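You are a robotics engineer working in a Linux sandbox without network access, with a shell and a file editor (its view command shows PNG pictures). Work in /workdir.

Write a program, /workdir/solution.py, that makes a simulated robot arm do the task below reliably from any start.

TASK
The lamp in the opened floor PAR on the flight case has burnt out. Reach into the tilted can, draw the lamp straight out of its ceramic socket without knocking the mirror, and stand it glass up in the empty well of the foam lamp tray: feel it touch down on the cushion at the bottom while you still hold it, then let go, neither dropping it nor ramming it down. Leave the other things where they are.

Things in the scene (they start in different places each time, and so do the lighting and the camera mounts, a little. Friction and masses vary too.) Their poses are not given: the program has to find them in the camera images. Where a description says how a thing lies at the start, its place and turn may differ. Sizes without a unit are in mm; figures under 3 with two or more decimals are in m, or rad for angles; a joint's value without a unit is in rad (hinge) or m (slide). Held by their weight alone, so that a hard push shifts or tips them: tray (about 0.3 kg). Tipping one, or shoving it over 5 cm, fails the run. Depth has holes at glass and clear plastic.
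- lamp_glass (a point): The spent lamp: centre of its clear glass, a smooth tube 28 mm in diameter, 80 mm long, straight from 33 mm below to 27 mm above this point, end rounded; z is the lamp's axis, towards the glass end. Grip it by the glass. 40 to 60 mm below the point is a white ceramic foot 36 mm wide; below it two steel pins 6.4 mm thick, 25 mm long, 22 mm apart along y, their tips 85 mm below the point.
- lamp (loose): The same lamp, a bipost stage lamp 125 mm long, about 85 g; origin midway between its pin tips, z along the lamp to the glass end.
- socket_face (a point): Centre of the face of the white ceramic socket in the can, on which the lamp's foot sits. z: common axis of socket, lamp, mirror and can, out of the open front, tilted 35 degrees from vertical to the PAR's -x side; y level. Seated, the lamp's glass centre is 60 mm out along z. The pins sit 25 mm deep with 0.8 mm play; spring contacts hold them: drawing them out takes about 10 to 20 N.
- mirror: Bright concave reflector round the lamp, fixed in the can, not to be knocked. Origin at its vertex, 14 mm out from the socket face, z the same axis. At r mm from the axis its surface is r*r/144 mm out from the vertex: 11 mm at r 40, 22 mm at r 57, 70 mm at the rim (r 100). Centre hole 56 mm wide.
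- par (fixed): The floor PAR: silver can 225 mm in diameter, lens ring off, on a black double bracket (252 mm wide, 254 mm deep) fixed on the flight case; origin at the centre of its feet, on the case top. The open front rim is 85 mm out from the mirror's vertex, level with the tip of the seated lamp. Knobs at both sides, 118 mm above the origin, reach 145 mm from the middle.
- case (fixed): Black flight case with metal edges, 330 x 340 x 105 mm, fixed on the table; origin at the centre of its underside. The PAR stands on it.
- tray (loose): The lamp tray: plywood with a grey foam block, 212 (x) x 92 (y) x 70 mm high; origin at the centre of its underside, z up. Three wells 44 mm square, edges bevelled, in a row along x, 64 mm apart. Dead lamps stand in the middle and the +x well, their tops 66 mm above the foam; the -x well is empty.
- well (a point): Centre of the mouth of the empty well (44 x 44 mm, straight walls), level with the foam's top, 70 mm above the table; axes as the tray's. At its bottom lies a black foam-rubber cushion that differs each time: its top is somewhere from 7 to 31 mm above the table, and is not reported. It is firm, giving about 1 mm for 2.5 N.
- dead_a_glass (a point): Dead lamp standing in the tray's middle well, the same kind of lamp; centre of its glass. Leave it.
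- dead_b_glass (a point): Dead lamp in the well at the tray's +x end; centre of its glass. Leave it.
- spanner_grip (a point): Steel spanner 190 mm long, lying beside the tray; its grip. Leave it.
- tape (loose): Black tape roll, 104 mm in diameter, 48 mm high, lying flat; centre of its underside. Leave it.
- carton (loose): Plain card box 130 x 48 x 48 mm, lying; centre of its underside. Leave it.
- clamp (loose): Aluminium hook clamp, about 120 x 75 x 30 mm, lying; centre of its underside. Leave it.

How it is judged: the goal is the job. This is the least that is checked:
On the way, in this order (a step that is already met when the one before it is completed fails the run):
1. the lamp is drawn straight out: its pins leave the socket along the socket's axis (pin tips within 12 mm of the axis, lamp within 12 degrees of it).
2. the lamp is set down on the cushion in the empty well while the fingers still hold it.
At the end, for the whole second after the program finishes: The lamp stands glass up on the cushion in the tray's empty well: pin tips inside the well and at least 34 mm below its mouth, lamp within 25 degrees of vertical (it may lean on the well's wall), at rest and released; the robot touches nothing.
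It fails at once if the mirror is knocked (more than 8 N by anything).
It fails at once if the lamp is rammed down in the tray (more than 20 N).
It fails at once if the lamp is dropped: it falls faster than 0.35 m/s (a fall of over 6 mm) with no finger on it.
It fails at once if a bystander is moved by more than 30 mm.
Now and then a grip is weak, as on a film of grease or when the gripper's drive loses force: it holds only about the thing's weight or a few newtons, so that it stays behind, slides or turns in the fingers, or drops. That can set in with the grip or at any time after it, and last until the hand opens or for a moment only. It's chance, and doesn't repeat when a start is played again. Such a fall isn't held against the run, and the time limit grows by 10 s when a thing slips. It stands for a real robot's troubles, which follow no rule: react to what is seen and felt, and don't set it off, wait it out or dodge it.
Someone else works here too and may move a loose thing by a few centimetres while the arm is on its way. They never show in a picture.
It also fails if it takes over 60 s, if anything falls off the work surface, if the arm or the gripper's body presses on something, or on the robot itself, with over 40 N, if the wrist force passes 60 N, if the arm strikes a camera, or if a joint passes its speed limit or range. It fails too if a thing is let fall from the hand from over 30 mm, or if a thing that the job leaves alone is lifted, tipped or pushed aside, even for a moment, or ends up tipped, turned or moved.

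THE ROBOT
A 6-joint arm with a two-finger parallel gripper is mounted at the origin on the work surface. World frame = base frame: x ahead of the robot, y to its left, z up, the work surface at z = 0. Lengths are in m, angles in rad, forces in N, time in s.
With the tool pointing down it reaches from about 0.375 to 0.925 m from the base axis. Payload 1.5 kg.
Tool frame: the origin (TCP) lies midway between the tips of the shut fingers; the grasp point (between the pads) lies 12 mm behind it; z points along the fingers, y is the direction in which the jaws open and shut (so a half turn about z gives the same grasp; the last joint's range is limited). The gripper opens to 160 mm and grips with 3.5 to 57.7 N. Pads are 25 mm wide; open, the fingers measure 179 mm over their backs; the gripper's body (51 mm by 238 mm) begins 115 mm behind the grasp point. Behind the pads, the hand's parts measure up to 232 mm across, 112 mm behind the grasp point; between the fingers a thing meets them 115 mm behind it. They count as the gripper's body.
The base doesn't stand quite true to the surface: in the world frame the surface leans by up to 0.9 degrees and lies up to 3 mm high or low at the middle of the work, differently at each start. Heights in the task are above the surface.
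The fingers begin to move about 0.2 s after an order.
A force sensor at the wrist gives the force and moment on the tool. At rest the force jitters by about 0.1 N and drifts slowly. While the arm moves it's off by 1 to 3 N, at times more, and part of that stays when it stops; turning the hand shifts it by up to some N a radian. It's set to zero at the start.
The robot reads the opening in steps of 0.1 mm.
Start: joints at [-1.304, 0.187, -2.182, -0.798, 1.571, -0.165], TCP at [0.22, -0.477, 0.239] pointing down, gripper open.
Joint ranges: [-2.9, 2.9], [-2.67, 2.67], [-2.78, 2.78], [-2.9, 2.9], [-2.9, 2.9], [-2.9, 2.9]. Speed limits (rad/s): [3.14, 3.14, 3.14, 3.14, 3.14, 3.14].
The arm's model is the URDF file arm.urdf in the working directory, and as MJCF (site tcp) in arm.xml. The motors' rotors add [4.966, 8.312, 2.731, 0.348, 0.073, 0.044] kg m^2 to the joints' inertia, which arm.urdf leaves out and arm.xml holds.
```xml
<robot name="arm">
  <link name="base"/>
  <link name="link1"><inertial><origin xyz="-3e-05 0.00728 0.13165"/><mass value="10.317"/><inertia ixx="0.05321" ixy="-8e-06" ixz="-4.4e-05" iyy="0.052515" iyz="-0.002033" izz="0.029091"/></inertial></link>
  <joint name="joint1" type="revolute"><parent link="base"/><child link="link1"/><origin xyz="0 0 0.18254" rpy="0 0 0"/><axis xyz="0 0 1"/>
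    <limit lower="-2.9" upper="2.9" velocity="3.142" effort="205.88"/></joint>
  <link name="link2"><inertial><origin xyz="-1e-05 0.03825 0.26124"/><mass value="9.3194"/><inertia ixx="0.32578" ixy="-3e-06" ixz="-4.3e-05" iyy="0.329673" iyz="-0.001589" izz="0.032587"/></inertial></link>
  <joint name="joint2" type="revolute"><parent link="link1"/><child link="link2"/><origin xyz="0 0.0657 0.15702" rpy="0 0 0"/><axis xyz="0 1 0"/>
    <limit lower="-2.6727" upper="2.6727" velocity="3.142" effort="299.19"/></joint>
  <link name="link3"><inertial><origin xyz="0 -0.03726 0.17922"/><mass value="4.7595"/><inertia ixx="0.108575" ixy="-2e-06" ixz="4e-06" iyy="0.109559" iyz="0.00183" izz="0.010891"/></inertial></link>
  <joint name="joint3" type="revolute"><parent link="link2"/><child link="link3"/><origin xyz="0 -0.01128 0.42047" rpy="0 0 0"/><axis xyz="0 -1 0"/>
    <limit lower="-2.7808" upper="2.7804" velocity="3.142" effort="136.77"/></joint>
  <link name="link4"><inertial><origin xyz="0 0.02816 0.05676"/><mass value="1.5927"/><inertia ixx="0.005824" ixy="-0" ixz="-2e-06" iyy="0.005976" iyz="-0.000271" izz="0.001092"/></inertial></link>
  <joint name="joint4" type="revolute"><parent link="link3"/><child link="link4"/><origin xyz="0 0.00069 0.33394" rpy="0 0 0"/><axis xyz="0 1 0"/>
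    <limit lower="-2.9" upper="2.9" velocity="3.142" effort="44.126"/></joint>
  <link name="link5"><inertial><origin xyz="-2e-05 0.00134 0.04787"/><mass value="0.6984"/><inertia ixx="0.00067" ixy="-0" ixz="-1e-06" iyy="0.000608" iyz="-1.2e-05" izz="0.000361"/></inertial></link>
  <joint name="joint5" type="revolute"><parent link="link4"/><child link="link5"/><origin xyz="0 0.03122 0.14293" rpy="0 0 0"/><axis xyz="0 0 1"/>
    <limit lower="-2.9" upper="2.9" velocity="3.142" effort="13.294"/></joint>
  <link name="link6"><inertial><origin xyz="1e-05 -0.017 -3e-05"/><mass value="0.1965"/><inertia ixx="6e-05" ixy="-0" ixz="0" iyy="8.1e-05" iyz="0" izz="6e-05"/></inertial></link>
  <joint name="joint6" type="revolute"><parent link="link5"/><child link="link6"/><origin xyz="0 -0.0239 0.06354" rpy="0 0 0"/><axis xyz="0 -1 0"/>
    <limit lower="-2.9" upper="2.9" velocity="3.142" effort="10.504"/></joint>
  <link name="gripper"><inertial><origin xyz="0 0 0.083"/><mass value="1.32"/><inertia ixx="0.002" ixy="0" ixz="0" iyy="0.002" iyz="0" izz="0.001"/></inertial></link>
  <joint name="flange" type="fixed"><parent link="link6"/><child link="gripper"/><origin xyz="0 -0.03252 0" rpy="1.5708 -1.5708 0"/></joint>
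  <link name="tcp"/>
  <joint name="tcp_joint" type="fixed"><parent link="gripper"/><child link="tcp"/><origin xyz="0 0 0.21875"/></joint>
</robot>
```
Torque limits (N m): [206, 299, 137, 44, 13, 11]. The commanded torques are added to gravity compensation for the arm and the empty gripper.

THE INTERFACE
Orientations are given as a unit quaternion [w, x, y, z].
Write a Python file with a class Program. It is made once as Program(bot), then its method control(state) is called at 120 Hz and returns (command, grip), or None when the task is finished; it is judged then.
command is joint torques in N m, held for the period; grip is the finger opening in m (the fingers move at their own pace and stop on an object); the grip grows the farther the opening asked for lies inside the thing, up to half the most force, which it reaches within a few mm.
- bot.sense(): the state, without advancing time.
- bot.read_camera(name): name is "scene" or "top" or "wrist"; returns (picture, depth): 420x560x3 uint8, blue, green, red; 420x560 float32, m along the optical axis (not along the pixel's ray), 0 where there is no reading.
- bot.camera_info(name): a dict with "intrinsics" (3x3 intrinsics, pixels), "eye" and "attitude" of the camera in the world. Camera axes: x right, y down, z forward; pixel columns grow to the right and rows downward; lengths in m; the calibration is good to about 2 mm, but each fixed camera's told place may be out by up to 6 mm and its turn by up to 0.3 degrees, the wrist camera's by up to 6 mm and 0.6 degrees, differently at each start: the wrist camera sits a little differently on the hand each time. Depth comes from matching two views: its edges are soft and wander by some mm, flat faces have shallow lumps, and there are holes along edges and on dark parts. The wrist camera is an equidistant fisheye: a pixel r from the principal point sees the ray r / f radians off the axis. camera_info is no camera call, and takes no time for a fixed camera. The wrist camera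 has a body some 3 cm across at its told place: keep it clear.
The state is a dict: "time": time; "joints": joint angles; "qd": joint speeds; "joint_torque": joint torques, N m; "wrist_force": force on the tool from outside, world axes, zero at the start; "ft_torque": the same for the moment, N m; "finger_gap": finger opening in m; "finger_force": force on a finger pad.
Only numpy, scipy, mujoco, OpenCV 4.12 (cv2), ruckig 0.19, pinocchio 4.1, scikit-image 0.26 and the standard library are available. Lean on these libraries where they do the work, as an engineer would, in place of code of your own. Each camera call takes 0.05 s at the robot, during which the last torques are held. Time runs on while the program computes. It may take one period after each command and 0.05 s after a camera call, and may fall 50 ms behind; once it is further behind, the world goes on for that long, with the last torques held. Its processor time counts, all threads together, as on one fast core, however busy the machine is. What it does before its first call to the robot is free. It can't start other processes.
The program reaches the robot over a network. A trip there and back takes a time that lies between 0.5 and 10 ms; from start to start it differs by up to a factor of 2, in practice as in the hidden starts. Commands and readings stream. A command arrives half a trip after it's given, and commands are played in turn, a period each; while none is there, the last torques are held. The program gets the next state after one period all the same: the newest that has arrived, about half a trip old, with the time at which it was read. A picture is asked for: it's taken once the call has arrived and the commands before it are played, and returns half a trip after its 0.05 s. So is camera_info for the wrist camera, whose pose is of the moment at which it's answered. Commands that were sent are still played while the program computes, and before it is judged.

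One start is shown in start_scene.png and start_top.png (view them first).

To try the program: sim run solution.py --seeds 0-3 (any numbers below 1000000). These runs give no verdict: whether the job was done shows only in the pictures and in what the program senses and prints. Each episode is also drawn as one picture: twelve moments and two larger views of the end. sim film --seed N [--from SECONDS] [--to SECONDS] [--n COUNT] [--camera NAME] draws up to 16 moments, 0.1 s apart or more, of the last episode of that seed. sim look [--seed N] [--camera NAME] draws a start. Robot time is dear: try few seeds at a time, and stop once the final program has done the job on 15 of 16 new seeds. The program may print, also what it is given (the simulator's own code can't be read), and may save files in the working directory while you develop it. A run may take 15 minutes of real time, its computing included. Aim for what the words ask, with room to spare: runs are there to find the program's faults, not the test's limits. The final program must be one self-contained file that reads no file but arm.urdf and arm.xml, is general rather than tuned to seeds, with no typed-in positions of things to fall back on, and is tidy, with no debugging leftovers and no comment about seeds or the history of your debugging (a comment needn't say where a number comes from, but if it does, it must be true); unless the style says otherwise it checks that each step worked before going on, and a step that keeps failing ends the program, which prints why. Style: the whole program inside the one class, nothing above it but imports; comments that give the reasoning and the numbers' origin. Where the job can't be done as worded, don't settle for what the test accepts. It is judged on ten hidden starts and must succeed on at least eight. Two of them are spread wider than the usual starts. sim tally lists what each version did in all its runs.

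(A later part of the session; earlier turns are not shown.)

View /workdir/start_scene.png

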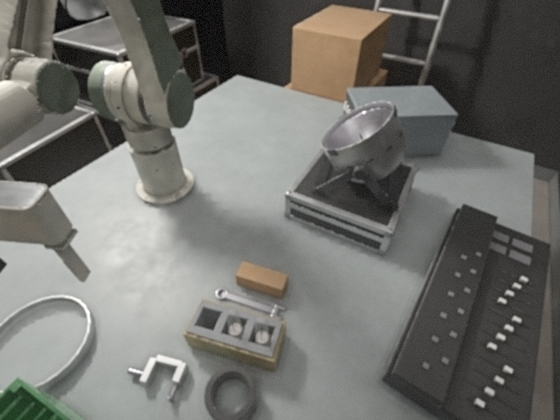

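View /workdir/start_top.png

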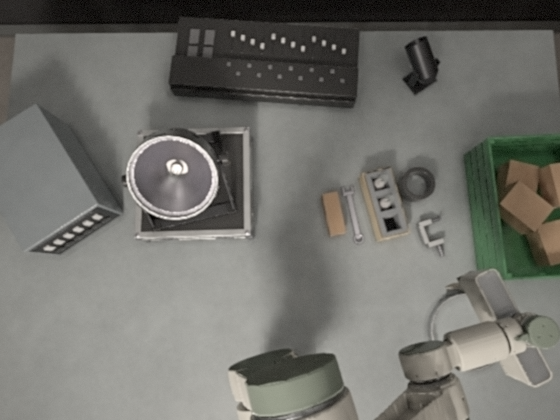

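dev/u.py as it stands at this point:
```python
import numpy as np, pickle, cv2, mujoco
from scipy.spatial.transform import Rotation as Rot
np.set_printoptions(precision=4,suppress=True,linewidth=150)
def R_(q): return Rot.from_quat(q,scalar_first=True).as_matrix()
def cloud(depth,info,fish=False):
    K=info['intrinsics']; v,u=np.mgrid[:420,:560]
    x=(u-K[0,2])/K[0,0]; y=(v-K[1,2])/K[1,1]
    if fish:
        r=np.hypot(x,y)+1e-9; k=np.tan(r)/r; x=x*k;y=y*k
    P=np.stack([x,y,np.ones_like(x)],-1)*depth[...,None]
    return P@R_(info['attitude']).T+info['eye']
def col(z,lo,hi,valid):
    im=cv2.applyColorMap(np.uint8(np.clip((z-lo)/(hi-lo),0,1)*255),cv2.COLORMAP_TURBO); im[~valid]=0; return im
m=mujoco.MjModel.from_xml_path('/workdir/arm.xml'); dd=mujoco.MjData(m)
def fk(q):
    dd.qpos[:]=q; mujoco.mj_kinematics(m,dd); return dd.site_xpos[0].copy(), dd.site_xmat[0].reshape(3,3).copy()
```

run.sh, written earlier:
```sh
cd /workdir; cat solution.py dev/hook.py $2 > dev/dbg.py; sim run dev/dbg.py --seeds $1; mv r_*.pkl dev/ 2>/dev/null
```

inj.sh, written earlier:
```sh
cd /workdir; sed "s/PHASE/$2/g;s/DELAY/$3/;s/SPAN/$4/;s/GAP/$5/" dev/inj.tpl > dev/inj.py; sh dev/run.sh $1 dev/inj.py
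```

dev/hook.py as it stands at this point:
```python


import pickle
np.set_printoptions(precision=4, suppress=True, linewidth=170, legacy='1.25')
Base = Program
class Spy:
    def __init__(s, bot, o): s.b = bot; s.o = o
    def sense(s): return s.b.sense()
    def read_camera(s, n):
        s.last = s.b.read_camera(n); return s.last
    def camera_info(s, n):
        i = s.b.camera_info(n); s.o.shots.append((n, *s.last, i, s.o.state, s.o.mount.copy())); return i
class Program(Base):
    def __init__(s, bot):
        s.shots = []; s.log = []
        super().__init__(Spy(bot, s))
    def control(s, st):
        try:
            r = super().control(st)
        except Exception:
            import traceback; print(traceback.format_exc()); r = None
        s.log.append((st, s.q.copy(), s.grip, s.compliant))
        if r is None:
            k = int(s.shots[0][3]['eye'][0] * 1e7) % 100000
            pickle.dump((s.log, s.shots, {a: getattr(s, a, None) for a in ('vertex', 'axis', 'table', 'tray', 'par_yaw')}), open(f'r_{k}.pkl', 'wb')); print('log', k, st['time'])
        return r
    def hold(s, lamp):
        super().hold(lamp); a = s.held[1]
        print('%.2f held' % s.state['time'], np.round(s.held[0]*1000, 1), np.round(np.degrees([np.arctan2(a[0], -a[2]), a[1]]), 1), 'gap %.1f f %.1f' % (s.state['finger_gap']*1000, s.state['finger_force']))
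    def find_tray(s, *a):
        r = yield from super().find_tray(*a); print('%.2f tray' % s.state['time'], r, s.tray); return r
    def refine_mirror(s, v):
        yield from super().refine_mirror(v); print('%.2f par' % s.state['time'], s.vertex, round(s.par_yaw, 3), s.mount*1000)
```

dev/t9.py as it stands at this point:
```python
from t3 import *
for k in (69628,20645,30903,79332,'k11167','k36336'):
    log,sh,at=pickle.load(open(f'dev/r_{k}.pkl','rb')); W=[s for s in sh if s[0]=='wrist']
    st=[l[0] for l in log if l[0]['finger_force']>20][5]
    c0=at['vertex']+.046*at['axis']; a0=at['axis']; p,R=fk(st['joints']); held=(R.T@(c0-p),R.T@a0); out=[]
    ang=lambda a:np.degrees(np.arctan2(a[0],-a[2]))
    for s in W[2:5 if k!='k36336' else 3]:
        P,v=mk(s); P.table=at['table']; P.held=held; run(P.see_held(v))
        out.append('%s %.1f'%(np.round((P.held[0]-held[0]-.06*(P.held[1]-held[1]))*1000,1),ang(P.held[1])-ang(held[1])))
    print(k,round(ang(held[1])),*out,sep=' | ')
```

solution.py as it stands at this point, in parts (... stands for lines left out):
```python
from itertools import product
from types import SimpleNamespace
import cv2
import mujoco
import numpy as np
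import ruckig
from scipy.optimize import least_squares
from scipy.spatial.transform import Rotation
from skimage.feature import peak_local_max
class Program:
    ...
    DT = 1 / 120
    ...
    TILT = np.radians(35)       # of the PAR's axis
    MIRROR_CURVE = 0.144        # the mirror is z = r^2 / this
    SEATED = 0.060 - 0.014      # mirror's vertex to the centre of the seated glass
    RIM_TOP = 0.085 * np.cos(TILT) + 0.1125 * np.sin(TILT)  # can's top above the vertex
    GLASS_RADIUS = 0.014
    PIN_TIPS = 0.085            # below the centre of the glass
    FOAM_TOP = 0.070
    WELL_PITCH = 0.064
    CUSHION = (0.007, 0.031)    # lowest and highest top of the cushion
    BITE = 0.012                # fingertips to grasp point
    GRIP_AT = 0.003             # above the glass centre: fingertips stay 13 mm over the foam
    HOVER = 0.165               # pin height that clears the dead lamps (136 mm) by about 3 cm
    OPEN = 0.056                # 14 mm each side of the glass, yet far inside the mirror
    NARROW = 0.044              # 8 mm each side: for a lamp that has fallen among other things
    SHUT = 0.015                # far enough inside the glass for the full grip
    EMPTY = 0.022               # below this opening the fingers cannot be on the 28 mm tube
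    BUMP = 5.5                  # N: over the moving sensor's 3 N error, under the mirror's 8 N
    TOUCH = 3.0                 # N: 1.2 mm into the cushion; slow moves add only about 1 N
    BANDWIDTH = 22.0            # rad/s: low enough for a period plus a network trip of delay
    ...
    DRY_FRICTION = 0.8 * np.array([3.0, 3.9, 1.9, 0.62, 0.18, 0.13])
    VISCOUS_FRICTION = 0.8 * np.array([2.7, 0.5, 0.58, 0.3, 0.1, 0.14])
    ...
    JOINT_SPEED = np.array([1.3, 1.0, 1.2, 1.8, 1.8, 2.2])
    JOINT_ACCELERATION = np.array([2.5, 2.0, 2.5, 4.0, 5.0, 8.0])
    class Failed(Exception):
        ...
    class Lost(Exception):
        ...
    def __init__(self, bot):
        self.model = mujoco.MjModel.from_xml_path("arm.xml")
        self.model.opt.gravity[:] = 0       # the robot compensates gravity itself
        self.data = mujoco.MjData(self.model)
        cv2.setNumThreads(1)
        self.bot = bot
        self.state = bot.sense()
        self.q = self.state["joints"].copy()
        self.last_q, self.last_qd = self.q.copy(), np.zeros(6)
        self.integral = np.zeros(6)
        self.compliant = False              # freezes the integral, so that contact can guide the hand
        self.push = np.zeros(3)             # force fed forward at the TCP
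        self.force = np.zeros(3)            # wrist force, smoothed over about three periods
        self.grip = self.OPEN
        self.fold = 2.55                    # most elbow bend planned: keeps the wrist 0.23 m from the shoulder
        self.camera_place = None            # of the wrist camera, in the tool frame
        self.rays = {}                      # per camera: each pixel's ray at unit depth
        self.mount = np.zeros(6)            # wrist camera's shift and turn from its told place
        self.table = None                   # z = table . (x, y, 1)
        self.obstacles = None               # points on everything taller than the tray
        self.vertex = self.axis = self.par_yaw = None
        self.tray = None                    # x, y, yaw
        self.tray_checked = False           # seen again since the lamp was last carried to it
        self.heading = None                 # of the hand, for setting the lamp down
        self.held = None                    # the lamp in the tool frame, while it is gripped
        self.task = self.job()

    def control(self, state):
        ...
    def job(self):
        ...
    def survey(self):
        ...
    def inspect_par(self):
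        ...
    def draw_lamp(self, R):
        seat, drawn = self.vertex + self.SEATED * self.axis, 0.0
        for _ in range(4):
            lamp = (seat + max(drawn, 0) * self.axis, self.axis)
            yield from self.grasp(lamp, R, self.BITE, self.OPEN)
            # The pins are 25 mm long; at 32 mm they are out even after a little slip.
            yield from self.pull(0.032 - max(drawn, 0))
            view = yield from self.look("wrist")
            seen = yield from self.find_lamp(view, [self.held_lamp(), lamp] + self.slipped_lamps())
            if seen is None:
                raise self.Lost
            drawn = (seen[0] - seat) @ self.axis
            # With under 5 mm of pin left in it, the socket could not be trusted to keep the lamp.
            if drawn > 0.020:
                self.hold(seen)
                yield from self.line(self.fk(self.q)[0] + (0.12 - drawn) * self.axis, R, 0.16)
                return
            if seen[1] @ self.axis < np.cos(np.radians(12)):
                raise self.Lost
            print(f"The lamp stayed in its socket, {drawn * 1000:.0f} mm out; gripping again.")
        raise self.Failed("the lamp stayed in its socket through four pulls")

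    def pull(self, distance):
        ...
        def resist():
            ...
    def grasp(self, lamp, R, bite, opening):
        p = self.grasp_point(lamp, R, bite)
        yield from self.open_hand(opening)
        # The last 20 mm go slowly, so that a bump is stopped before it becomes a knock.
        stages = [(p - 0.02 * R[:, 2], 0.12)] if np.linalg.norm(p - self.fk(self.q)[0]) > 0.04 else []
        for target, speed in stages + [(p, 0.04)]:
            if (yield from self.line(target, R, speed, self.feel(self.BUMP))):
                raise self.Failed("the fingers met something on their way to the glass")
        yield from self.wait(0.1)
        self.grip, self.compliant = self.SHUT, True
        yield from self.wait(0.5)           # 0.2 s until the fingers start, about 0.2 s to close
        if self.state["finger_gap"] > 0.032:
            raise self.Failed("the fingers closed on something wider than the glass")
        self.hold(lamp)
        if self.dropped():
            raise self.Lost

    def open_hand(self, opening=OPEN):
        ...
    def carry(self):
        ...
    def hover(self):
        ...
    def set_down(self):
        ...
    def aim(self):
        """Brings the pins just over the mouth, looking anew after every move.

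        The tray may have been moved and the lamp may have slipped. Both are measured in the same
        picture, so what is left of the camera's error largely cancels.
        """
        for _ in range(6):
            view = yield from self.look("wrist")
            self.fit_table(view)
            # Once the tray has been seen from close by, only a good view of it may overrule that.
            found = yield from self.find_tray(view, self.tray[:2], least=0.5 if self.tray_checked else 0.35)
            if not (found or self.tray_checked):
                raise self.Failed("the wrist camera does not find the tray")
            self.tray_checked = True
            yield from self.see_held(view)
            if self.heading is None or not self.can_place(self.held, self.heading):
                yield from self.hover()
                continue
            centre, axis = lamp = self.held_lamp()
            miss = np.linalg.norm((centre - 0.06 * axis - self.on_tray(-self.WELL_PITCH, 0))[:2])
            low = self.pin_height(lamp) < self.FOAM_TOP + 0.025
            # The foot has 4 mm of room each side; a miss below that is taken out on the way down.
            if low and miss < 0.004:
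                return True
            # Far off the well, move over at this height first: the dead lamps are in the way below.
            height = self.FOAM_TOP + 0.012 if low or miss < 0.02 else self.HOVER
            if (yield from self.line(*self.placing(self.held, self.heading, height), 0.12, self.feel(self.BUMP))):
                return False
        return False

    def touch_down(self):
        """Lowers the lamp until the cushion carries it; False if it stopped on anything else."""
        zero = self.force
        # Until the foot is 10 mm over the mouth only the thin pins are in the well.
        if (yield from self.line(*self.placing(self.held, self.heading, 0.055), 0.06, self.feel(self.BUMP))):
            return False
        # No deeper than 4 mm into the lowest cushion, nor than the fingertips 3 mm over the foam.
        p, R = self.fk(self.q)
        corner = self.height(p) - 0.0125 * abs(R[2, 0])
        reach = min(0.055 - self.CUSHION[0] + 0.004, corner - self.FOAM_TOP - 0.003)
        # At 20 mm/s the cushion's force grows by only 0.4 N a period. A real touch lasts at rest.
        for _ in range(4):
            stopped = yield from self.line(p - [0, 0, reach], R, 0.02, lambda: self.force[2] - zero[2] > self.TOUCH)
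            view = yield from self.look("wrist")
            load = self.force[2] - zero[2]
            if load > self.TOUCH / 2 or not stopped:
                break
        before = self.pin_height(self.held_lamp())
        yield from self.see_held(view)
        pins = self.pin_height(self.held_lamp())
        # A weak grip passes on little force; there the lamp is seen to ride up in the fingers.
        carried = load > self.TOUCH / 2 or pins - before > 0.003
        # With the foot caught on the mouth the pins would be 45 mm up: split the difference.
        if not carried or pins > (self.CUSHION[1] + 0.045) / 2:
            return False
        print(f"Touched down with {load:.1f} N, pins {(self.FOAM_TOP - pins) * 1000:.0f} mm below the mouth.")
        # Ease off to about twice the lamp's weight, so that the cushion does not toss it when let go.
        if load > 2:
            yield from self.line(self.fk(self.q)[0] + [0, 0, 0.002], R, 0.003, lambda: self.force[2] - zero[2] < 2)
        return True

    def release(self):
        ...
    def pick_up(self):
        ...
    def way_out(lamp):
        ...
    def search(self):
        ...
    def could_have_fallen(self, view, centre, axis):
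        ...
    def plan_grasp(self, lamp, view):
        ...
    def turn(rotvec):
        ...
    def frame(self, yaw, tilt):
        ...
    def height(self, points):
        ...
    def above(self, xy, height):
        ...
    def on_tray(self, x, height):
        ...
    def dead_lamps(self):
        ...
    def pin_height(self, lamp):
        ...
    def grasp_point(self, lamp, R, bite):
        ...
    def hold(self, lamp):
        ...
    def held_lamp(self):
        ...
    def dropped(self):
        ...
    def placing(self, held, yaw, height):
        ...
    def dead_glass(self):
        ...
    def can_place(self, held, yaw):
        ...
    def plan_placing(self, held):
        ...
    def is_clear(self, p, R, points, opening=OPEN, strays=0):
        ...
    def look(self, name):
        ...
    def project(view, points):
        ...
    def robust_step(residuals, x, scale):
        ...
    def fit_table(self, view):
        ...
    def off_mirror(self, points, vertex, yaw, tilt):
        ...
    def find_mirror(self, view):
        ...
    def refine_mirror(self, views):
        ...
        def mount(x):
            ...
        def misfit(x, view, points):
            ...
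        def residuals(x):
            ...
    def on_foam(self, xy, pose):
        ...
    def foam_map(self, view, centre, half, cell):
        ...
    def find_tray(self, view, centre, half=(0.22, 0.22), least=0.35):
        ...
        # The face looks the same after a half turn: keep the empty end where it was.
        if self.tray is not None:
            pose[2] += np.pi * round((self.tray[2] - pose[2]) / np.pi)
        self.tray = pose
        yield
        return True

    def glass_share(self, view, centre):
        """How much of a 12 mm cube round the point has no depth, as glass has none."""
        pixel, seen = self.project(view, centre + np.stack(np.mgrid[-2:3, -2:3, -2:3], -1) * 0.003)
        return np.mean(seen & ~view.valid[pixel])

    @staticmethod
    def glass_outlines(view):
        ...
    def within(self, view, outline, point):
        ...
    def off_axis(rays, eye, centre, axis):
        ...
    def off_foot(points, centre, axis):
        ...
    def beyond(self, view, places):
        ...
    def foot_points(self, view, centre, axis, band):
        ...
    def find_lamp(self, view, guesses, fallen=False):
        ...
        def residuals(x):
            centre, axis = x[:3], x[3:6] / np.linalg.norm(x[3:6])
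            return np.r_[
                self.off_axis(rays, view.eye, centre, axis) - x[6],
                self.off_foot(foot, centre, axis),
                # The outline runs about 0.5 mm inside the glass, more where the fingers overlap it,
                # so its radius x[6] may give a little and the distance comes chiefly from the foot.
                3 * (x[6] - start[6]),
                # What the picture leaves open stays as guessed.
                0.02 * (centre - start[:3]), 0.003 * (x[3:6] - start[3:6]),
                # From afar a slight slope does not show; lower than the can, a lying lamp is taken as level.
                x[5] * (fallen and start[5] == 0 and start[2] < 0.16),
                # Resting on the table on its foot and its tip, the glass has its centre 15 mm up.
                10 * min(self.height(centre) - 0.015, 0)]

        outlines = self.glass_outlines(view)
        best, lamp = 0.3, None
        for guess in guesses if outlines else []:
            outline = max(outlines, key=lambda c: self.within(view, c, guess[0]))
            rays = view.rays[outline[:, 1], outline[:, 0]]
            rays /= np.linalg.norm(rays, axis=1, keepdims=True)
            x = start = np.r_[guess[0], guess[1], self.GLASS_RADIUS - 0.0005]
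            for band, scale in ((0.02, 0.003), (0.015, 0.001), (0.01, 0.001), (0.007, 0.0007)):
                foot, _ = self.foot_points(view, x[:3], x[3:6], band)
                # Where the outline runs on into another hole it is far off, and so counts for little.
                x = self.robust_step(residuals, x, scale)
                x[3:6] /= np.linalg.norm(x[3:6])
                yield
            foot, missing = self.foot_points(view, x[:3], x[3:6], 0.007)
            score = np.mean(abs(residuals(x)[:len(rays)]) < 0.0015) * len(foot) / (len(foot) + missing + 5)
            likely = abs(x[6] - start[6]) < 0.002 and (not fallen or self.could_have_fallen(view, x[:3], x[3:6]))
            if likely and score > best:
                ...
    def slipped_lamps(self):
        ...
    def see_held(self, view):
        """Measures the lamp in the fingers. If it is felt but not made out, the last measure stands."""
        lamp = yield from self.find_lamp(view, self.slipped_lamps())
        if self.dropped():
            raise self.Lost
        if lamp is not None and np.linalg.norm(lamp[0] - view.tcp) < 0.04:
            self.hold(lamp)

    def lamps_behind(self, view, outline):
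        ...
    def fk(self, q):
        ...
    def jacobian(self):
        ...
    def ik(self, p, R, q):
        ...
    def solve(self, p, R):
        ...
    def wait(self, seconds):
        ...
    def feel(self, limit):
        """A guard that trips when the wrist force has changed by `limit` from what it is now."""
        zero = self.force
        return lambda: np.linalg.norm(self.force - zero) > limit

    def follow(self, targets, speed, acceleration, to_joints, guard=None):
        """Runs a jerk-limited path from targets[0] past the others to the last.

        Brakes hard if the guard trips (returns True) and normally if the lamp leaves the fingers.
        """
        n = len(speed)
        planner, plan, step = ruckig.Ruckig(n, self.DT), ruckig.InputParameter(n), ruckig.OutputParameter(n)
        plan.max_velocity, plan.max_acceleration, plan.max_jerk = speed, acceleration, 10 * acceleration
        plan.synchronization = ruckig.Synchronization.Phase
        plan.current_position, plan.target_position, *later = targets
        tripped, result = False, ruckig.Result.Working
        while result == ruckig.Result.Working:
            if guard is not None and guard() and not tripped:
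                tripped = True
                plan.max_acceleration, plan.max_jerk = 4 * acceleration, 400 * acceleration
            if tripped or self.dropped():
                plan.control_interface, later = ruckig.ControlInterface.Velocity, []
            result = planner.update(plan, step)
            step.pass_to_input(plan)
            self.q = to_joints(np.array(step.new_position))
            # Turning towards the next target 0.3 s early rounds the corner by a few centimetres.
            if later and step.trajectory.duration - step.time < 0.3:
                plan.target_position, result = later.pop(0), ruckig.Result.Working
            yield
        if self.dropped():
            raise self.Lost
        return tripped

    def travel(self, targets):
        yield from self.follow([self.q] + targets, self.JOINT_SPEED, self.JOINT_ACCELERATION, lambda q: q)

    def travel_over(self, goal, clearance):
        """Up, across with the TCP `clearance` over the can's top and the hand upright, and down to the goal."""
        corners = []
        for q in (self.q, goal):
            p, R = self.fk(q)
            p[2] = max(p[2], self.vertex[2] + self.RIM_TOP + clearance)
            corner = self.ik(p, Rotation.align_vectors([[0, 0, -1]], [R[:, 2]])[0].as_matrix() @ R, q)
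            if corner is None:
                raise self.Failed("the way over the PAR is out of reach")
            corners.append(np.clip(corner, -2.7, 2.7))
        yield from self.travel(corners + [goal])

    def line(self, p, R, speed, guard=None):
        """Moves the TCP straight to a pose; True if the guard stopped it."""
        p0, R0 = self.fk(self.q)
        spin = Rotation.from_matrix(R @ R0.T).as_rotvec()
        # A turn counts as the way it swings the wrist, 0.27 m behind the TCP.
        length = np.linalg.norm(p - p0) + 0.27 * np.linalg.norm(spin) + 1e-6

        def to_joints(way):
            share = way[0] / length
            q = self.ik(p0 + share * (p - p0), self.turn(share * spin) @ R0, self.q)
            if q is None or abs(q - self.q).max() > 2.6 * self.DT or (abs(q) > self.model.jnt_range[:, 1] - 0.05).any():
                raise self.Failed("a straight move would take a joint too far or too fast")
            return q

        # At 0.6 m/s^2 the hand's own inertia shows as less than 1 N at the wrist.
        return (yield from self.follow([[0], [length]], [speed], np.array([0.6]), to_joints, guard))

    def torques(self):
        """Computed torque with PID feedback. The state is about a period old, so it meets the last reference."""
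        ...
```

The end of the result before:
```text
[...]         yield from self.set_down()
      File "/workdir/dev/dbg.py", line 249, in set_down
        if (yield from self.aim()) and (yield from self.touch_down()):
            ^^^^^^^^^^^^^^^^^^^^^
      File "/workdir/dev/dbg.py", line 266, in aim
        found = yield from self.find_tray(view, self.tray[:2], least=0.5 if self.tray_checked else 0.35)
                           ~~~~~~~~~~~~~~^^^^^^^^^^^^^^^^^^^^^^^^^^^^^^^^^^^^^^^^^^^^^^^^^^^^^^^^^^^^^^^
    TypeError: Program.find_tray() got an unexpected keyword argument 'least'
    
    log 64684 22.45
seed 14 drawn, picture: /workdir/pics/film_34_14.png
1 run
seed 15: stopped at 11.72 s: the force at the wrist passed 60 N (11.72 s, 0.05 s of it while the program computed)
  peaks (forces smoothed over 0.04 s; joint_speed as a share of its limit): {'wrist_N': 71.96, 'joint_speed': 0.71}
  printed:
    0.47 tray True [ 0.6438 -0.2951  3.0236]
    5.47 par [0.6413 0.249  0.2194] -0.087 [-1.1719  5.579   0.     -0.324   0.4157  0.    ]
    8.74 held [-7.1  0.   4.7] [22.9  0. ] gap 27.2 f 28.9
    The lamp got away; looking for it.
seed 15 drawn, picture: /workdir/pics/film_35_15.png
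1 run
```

```bash
cd /workdir; sed -i 's/def find_tray(s, \*a)/def find_tray(s, *a, **k)/; s/super().find_tray(\*a)/super().find_tray(*a, **k)/' dev/hook.py; sim film --seed 15 --from 8.7 --to 11.7 --n 8 --camera wrist; sim film --seed 15 --from 10.2 --to 11.72 --n 8 --camera scene; ls -t pics | head -3
```

View /workdir/pics/film_35_15.png

```text
picture: /workdir/pics/part_0_15.png
picture: /workdir/pics/part_1_15.png
part_1_15.png
part_0_15.png
film_35_15.png
```

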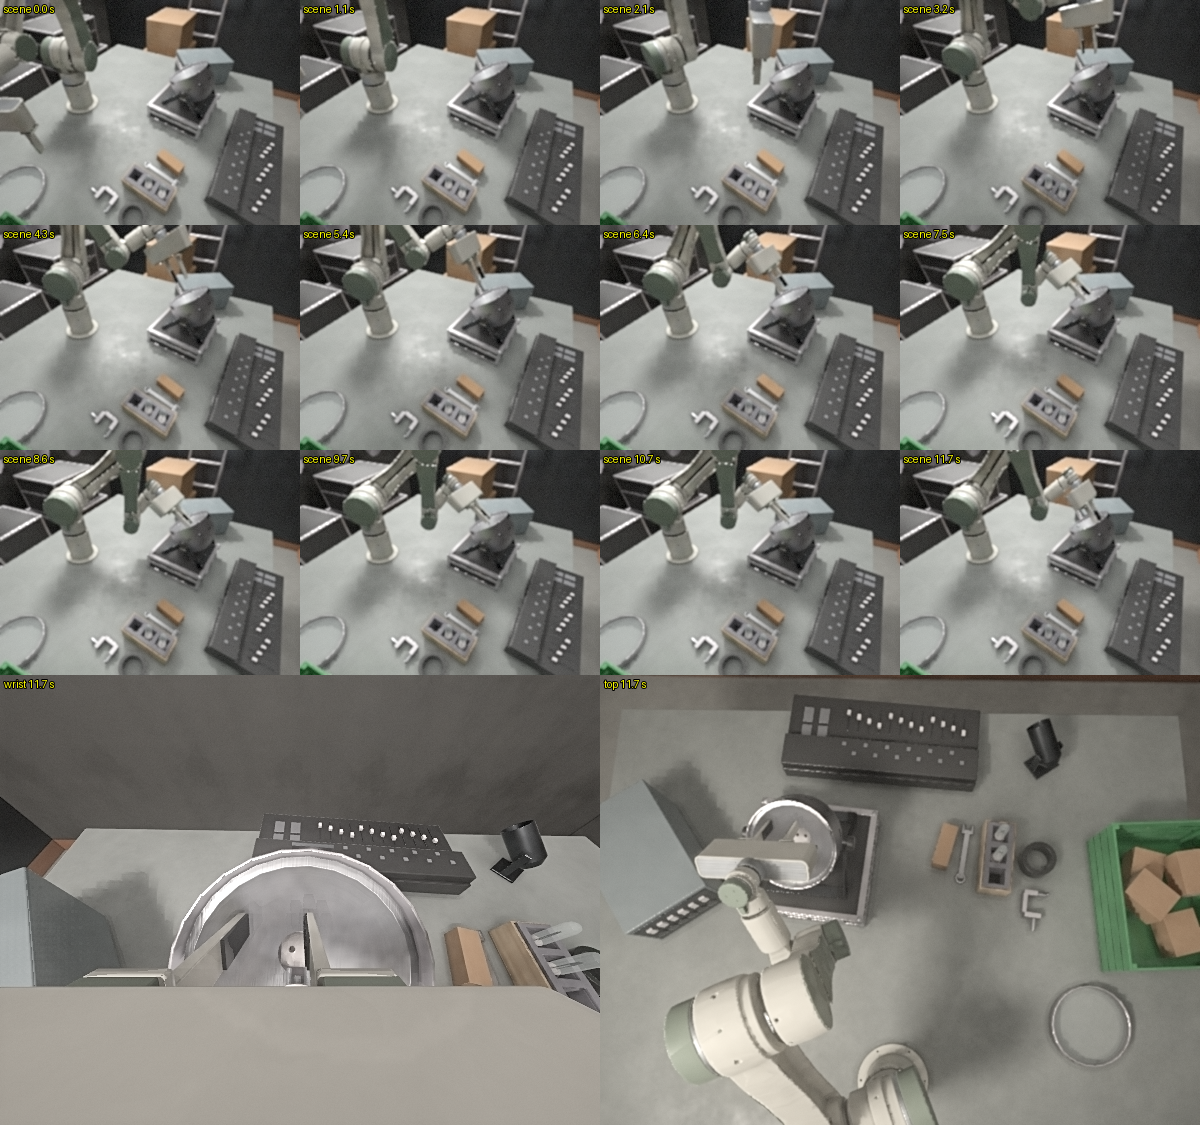

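```bash
cd /workdir; python3 - <<'E'
s=open('solution.py').read()
def rep(a,b):
    global s
    assert s.count(a)==1,(s.count(a),a); s=s.replace(a,b)
a=s.index("            if seen is None:\n                raise self.Lost"); b=s.index('''            print(f"The lamp stayed''')
s=s[:a]+'''            seen = seen or self.held_lamp()     # if it cannot be made out, it is still felt
            drawn = (seen[0] - seat) @ self.axis
            # Askew, or with under 5 mm of pin left in the socket, the lamp would fall if let go.
            if drawn > 0.020 or seen[1] @ self.axis < np.cos(np.radians(12)):
                self.hold(seen)
                # 120 mm from its seat the pin tips are about level with the can's rim.
                yield from self.line(self.fk(self.q)[0] + (0.12 - drawn) * self.axis, R, 0.16)
                return
'''+s[b:]
rep('''            score = np.mean(abs(residuals(x)[:len(rays)]) < 0.0015) * len(foot) / (len(foot) + missing + 5)
            likely = abs(x[6] - start[6]) < 0.002 and (not fallen or self.could_have_fallen(view, x[:3], x[3:6]))
''','''            # Seen end on, the glass hides the foot; that counts as even odds.
            score = np.mean(np.exp(-(residuals(x)[:len(rays)] / 0.002) ** 2))
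            score *= (len(foot) + 3) / (len(foot) + missing + 6)
            likely = abs(x[6] - start[6]) < 0.002
            if fallen:
                likely = likely and len(foot) > 5 and self.could_have_fallen(view, x[:3], x[3:6])
''')
a=s.index("    def travel_over("); b=s.index("    def line(")
s=s[:a]+'''    def travel_over(self, goal, clearance):
        """Up, across with the TCP `clearance` over the can's top and the hand upright, and down to the goal."""
        def overhead(q):
            p, R = self.fk(q)
            p[2] = max(p[2], self.vertex[2] + self.RIM_TOP + clearance)
            corner = self.ik(p, Rotation.align_vectors([[0, 0, -1]], [R[:, 2]])[0].as_matrix() @ R, q)
            if corner is None:
                raise self.Failed("the way over the PAR is out of reach")
            return np.clip(corner, -2.7, 2.7)

        def swings_low(q):
            # A joint move that tilts the hand swings the fingers centimetres wide. That is
            # harmless from the can's mouth upwards; any lower, the leg must be a straight line.
            p, R = self.fk(q)
            return p[2] < self.vertex[2] + 0.11 and -R[2, 2] < np.cos(np.radians(10))

        corners = [overhead(self.q), overhead(goal)]
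        if swings_low(self.q):
            yield from self.line(*self.fk(corners.pop(0)), 0.28)
        if swings_low(goal):
            yield from self.travel(corners)
            yield from self.line(*self.fk(goal), 0.28)
        else:
            yield from self.travel(corners + [goal])

'''+s[b:]
open('solution.py','w').write(s)
E
cd dev; sh inj.sh 14 pull 1.6 0.4 0.034; sh run.sh 15 dev/turn.py; sh inj.sh 16 carry 1.3 0.4 0.034
```

```text
seed 14: ran (36.62 s, 0.07 s of it while the program computed)
  peaks (forces smoothed over 0.04 s; joint_speed as a share of its limit): {'wrist_N': 7.65, 'joint_speed': 0.71}
  printed:
    0.47 tray True [0.5274 0.1548 0.1521]
    4.75 par [ 0.6427 -0.1993  0.2192] 0.148 [ 0.7197 -1.0115  0.      0.1523 -0.9526  0.    ]
    7.32 held [-0.2 -0.  -8.8] [-0.  0.] gap 27.3 f 28.9
    8.74 held [ 0.  -0.1 -7.8] [-0.3  0.3] gap 27.3 f 28.8
    The lamp got away; looking for it.
    12.40 tray True [0.5334 0.1448 0.1662]
    12.43 found (array([ 0.5442, -0.216 ,  0.2352]), array([-0.966, -0.165,  0.199]))
    12.77 plan [ 0.5444  0.093  -0.8337] (0.005, array([-0.8196,  0.1759, -2.4872, -1.4416,  2.0503,  2.239 ]))
    18.44 held [-2.  -0.1 -2.8] [46.4  0.7] gap 26.9 f 28.8
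    23.99 tray True [0.5313 0.1494 0.1477]
    24.02 held [ 0.5 -0.2 -0.2] [45.7  1.1] gap 26.9 f 28.8
    28.18 tray False [0.5313 0.1494 0.1477]
    28.22 held [ 0.5 -0.3 -0.3] [45.9  1.1] gap 26.9 f 28.8
    29.66 tray False [0.5313 0.1494 0.1477]
    29.69 held [ 0.6 -0.3 -0.3] [45.8  1.1] gap 26.9 f 28.8
    33.00 held [ 0.2 -0.2 -0.1] [47.4  0.9] gap 26.9 f 28.8
    Touched down with 3.2 N, pins 60 mm below the mouth.
    Done: the lamp stands in the well.
    log 64684 35.2417
seed 14 drawn, picture: /workdir/pics/film_36_14.png
1 run
seed 15: stopped at 11.52 s: the force at the wrist passed 60 N (11.52 s, 0.06 s of it while the program computed)
  peaks (forces smoothed over 0.04 s; joint_speed as a share of its limit): {'wrist_N': 64.26, 'joint_speed': 0.71}
  printed:
    0.47 tray True [ 0.6438 -0.2951  3.0236]
    5.47 par [0.6413 0.249  0.2194] -0.087 [-1.1719  5.579   0.     -0.324   0.4157  0.    ]
    8.74 held [-7.1  0.   4.7] [22.9  0. ] gap 27.2 f 28.9
    10.75 held [  82.3   36.1 -177.3] [-36.4   1.2] gap 27.2 f 28.9
seed 15 drawn, picture: /workdir/pics/film_37_15.png
1 run
seed 16: ran (16.07 s)
  peaks (forces smoothed over 0.04 s; joint_speed as a share of its limit): {'wrist_N': 7.52, 'joint_speed': 0.71}
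  printed:
    0.47 tray True [0.5039 0.1766 0.2379]
    4.57 par [ 0.5603 -0.2612  0.2216] -0.191 [ 2.2355  0.9055  0.      0.8729 -0.0667  0.    ]
    7.14 held [ 0.2  0.2 -8.9] [-6.9 -0. ] gap 27.3 f 28.8
    8.56 held [ 0.1 -0.7 -7.9] [-7.9 -0.6] gap 27.3 f 28.8
    The lamp got away; looking for it.
    13.81 tray True [0.5072 0.1813 0.2437]
    14.01 found (array([0.4297, 0.0132, 0.0497]), array([-0.9518, -0.3068,  0.    ]))
    Stopped: the lamp fell where the hand cannot get a usable grip on it.
    log 82541 14.7667
seed 16 drawn, picture: /workdir/pics/film_38_16.png
1 run
```

```bash
cd /workdir; python3 - <<'E'
s=open('solution.py').read()
def rep(a,b):
    global s
    assert s.count(a)==1,(s.count(a),a); s=s.replace(a,b)
rep('''            likely = abs(x[6] - start[6]) < 0.002
''','''            # A fit that has left the guess by half the glass's length has run off to something else.
            likely = abs(x[6] - start[6]) < 0.002 and np.linalg.norm(x[:3] - start[:3]) < 0.04
''')
rep("(0.12 - drawn) * self.axis, R, 0.16)","(0.12 - np.clip(drawn, 0, 0.04)) * self.axis, R, 0.16)")
rep('''        Brakes hard if the guard trips (returns True) and normally if the lamp leaves the fingers.
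        """
''','''        Brakes hard if the guard trips (returns True) and normally if the lamp leaves the fingers.
        A move without a guard is meant to touch nothing: 15 N there is a collision, and the end.
        """
        stop = guard or self.feel(15)
''')
rep("if guard is not None and guard() and not tripped:","if stop() and not tripped:")
rep('''        if self.dropped():
            raise self.Lost
        return tripped''','''        if tripped and guard is None:
            raise self.Failed("the hand ran into something")
        if self.dropped():
            raise self.Lost
        return tripped''')
open('solution.py','w').write(s)
E
cd dev; sh run.sh 15 dev/turn.py;  python3 - <<'E'
from u import *
W=[]
for k,ii in ((82387,[2,3,-1]),(82541,[3])):
    w=[s for s in pickle.load(open(f'r_{k}.pkl','rb'))[1] if s[0]=='wrist']; print([s[4]['time'] for s in w]); W+=[w[i] for i in ii]
cv2.imwrite('a.png',np.vstack([np.hstack([s[1] for s in W]),np.hstack([col(s[2],*r,s[2]>0) for s,r in zip(W,[(.15,.35),(.15,.45),(.15,.45),(.5,.65)])])]))
E
```

View /workdir/dev/a.png

```text
seed 15: ran (36.78 s, 0.14 s of it while the program computed)
  peaks (forces smoothed over 0.04 s; joint_speed as a share of its limit): {'wrist_N': 6.53, 'joint_speed': 0.71}
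  printed:
    0.47 tray True [ 0.6438 -0.2951  3.0236]
    5.47 par [0.6413 0.249  0.2194] -0.087 [-1.1719  5.579   0.     -0.324   0.4157  0.    ]
    8.74 held [-7.1  0.   4.7] [22.9  0. ] gap 27.2 f 28.9
    10.74 held [-9.1 -3.   7.3] [22.   5.8] gap 27.2 f 28.9
    15.68 tray True [ 0.6443 -0.301  -0.1093]
    16.18 held [-7.4 -2.9  6.6] [19.6  5.1] gap 27.2 f 28.9
    17.92 tray True [ 0.6414 -0.2992 -0.119 ]
    18.42 held [-6.8 -2.4  4.6] [20.3  4.8] gap 27.2 f 28.8
    19.90 tray True [ 0.642  -0.2997 -0.118 ]
    20.40 held [-4.6 -1.2 -2.9] [22.   4.2] gap 27.2 f 28.8
    22.31 held [-5.7 -1.3 -0.8] [22.1  4.1] gap 27.2 f 28.9
    The lamp did not reach the cushion; lifting it to aim again.
    23.88 tray True [ 0.6411 -0.2993 -0.1205]
    24.38 held [-7.7 -2.   3.6] [22.1  4.1] gap 27.2 f 28.8
    25.77 tray True [ 0.6417 -0.2996 -0.1202]
    26.27 held [-4.3 -1.4 -4.9] [22.2  5.7] gap 27.2 f 28.8
    28.08 held [-7.5 -2.7  3.7] [22.2  5.7] gap 27.2 f 28.9
    The lamp did not reach the cushion; lifting it to aim again.
    29.68 tray True [ 0.6412 -0.3002 -0.1056]
    30.18 held [-8.3 -2.7  4.5] [23.1  5.1] gap 27.2 f 28.8
    31.66 tray True [ 0.6418 -0.3009 -0.1051]
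    32.16 held [-7.3 -2.2  3.6] [22.5  4.3] gap 27.2 f 28.8
    34.24 held [-7.2 -2.   2.7] [22.5  4.3] gap 27.2 f 28.9
    The lamp did not reach the cushion; lifting it to aim again.
    Stopped: the lamp did not reach the cushion in three tries.
    log 82387 35.3917
seed 15 drawn, picture: /workdir/pics/film_39_15.png
1 run
[4.0167, 5.2833, 10.0667, 15.35, 17.5917, 19.575, 21.75, 23.55, 25.45, 27.525, 29.3583, 31.325, 33.6833]
[3.1167, 4.3833, 8.4667, 13.475]
```

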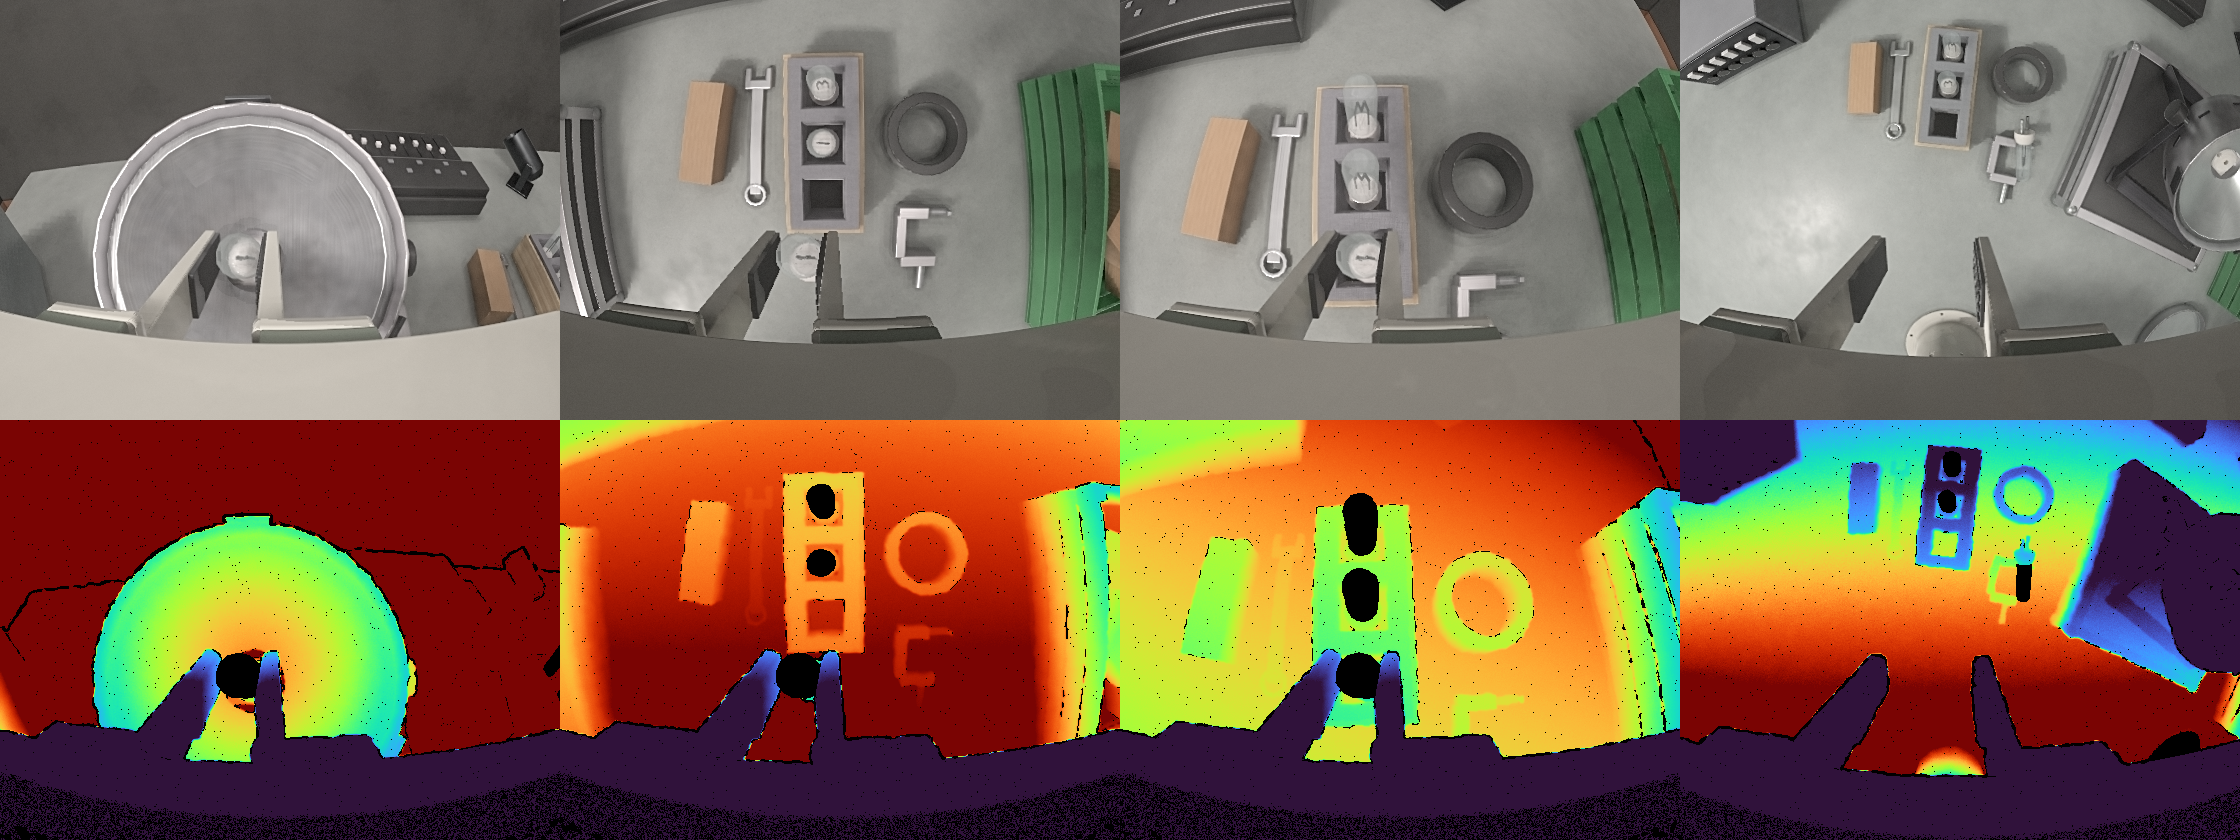

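```bash
cd /workdir; python3 - <<'E'
s=open('solution.py').read()
def rep(a,b):
    global s
    assert s.count(a)==1,(s.count(a),a); s=s.replace(a,b)
rep('''                # From afar a slight slope''','''                # Between flat pads the lamp cannot lean towards either of them.
                axis @ view.hand[:, 1] * (self.held is not None),
                # From afar a slight slope''')
open('solution.py','w').write(s)
E
cd dev; python3 t9.py; sh run.sh 15 dev/turn.py; sed -i 's/TILT + 0.4/TILT + 0.25/; s/0.018/0.012/' turn.py; sh run.sh 1 dev/turn.py
```

```text
69628 | 0 | [ 0.4 -0.3  1. ] -0.2 | [ 0.5 -0.4  1. ] -0.2 | [ 0.6 -0.4  1.1] -0.3
20645 | 0 | [-0.  -0.8 -0.1] -0.0 | [ 0.6 -0.9  0.1] -0.4 | [ 0.5 -0.8  0. ] -0.4
30903 | 0 | [ 0.5 -0.5  0.4] -0.4 | [ 0.7 -0.6  0.3] -0.5 | [ 0.6 -0.5  0.4] -0.5
79332 | -14 | [ 1.  -0.2  0.5] -0.7 | [ 0.6 -0.1  1.4] -0.4 | [ 1.  -0.1  0.7] -0.7
k11167 | -21 | [ 0.1 -0.4  0.9] 0.0 | [-0.1 -0.3  1.2] 0.1 | [-0.1 -0.1  0.9] 0.4
k36336 | -28 | [ 0.5 -1.   0.1] -0.0
seed 15: ran (26.08 s, 0.05 s of it while the program computed)
  peaks (forces smoothed over 0.04 s; joint_speed as a share of its limit): {'wrist_N': 6.53, 'joint_speed': 0.71}
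  printed:
    0.47 tray True [ 0.6438 -0.2951  3.0236]
    5.47 par [0.6413 0.249  0.2194] -0.087 [-1.1719  5.579   0.     -0.324   0.4157  0.    ]
    8.74 held [-7.1  0.   4.7] [22.9  0. ] gap 27.2 f 28.9
    10.69 held [-8.9 -0.9  4.5] [24.4  0.2] gap 27.2 f 28.9
    15.62 tray True [ 0.6442 -0.3011 -0.1091]
    16.12 held [-8.8 -1.6 11.7] [17.7  0.2] gap 27.2 f 28.9
    17.80 tray True [ 0.6418 -0.3002 -0.1207]
    18.30 held [-7.5 -1.2  8.3] [18.2  1.1] gap 27.2 f 28.9
    19.81 tray True [ 0.6425 -0.3002 -0.1257]
    20.31 held [-8.1 -2.5 12.1] [16.8  3.2] gap 27.2 f 28.8
    22.49 held [-14.8  -4.7  19.1] [26.5  5.1] gap 27.2 f 28.8
    Touched down with 4.0 N, pins 39 mm below the mouth.
    Done: the lamp stands in the well.
    log 82387 24.7333
seed 15 drawn, picture: /workdir/pics/film_40_15.png
1 run
seed 1: ran (23.2 s, 0.05 s of it while the program computed)
  peaks (forces smoothed over 0.04 s; joint_speed as a share of its limit): {'wrist_N': 6.8, 'joint_speed': 0.71}
  printed:
    0.47 tray True [0.6326 0.2134 3.0578]
    4.68 par [ 0.6505 -0.2513  0.2141] 0.034 [ 1.1992  4.4635  0.      0.7999 -0.055   0.    ]
    7.67 held [-3.  -0.2 -0.3] [14.3  0. ] gap 27.3 f 28.8
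    9.08 held [-3.5 -0.6  0.7] [14.  0.] gap 27.3 f 28.8
    13.57 tray True [ 0.6372  0.2022 -0.0615]
    13.74 held [-3.2 -0.6  0.4] [13.5 -0. ] gap 27.3 f 28.8
    15.20 tray True [ 0.6354  0.2023 -0.0714]
    15.27 held [-3.1 -0.3  0.1] [13.9  0. ] gap 27.3 f 28.8
    16.73 tray True [ 0.6362  0.2025 -0.071 ]
    17.23 held [-3.  -0.6  0.4] [13.5  0. ] gap 27.3 f 28.8
    19.72 held [-3.2 -0.4 -0.2] [14.5 -0. ] gap 27.3 f 28.8
    Touched down with 3.9 N, pins 44 mm below the mouth.
    Done: the lamp stands in the well.
    log 5861 21.85
seed 1 drawn, picture: /workdir/pics/film_41_1.png
1 run
```

```bash
cd /workdir; python3 - <<'E'
s=open('solution.py').read()
def rep(a,b):
    global s
    assert s.count(a)==1,(s.count(a),a); s=s.replace(a,b)
rep('''            x = start = np.r_[guess[0]''','''            if self.held is not None:
                # The camera sits behind the +y finger, which clips the outline on that side: leave out
                # the rays that pass within 6 mm of its pad, 2 cm behind the fingertips.
                eye, way = (view.eye - view.tcp) @ view.hand, rays @ view.hand
                rays = rays[eye[1] + way[:, 1] * (-0.02 - eye[2]) / way[:, 2] < self.GLASS_RADIUS - 0.006]
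            if len(rays) < 20:
                continue
            x = start = np.r_[guess[0]''')
rep('''                # Between flat pads the lamp cannot lean towards either of them.
                axis @ view.hand[:, 1] * (self.held is not None),''','''                # Gripped, the lamp is about midway between the flat pads and leans towards neither.
                np.array([2 * (centre - view.tcp), 3 * axis]) @ view.hand[:, 1] * (self.held is not None),''')
rep('''            self.tray_checked = True
''','''            if not self.tray_checked:
                self.tray_checked, self.cushion = True, self.see_cushion(view)
''')
rep('''        # With the foot caught on the mouth the pins would be 45 mm up: split the difference.
        if not carried or pins > (self.CUSHION[1] + 0.045) / 2:''','''        # With the foot caught on the mouth the pins would be 14 mm or more over the cushion: allow half.
        if not carried or pins > self.cushion + 0.007:''')
rep('''    def glass_share(self''','''    def see_cushion(self, view):
        """The cushion's height, only as a check on the touch; the highest possible if it gives no depth."""
        points = view.points[view.valid]
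        near = np.linalg.norm(points[:, :2] - self.on_tray(-self.WELL_PITCH, 0)[:2], axis=1) < 0.017
        heights = self.height(points[near])
        heights = heights[heights < self.CUSHION[1] + 0.005]
        return np.clip(np.median(heights), *self.CUSHION) if len(heights) > 100 else self.CUSHION[1]

    def glass_share(self''')
rep('''        self.heading = None                 #''','''        self.cushion = None                 # height of its top, as seen
        self.heading = None                 #''')
open('solution.py','w').write(s)
E
cat >> dev/hook.py <<'E'
    def see_cushion(s, v):
        r = super().see_cushion(v); print('cushion seen %.0f below' % (70 - r * 1000)); return r
E
cd dev; cp r_82387.pkl r_e82387.pkl; cp r_5861.pkl r_e5861.pkl; sed -i "s/'k36336'):/'k36336','e82387','e5861'):/; s/W\[2:5 if k!='k36336' else 3\]/W[2:{'k36336':3,'k11167':5}.get(k,-1)]/" t9.py; python3 t9.py
```

```text
69628 | 0 | [-0.1  0.1  0.6] 0.5 | [0.  0.  0.5] 0.5 | [-0.1  0.   0.6] 0.6 | [-0.3 -0.1  0.7] 0.6
20645 | 0 | [-0.8 -0.  -0.7] 1.1 | [-0.4 -0.1 -0.9] 1.0 | [-0.6 -0.1 -0.7] 1.0 | [-1.4 -0.1 -0.6] 1.5
30903 | 0 | [-0.7  0.3 -0.5] 1.1 | [-0.5  0.2 -0.6] 1.1 | [-0.2  0.1 -0.3] 0.6 | [-1.2  0.3 -0.7] 1.7
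79332 | -14 | [0.7 0.1 0.3] -0.2 | [0.3 0.1 1.3] -0.0 | [0.7 0.1 0.6] -0.3 | [0.5 0.1 0.6] -0.1
k11167 | -21 | [-0.6 -0.   0.5] 1.1 | [-1.1  0.1  1. ] 1.4 | [-0.6  0.2  0.8] 1.1
k36336 | -28 | [-0.2 -0.7 -0.2] 1.3
e82387 | 23 | [-3.  -0.1  0.2] 1.1 | [2.9 0.  4.7] -3.7 | [3.6 0.  4.8] -4.3 | [3.4 0.1 4.4] -4.0 | [ 3.9 -0.   5.8] -4.6
e5861 | 14 | [-1.   0.6 -0.6] 0.8 | [-0.5  0.8 -0.7] 0.7 | [-0.6  0.5 -0.7] 0.6 | [-0.7  0.6 -0.4] 0.6 | [-1.4  0.5 -0.7] 1.1
```

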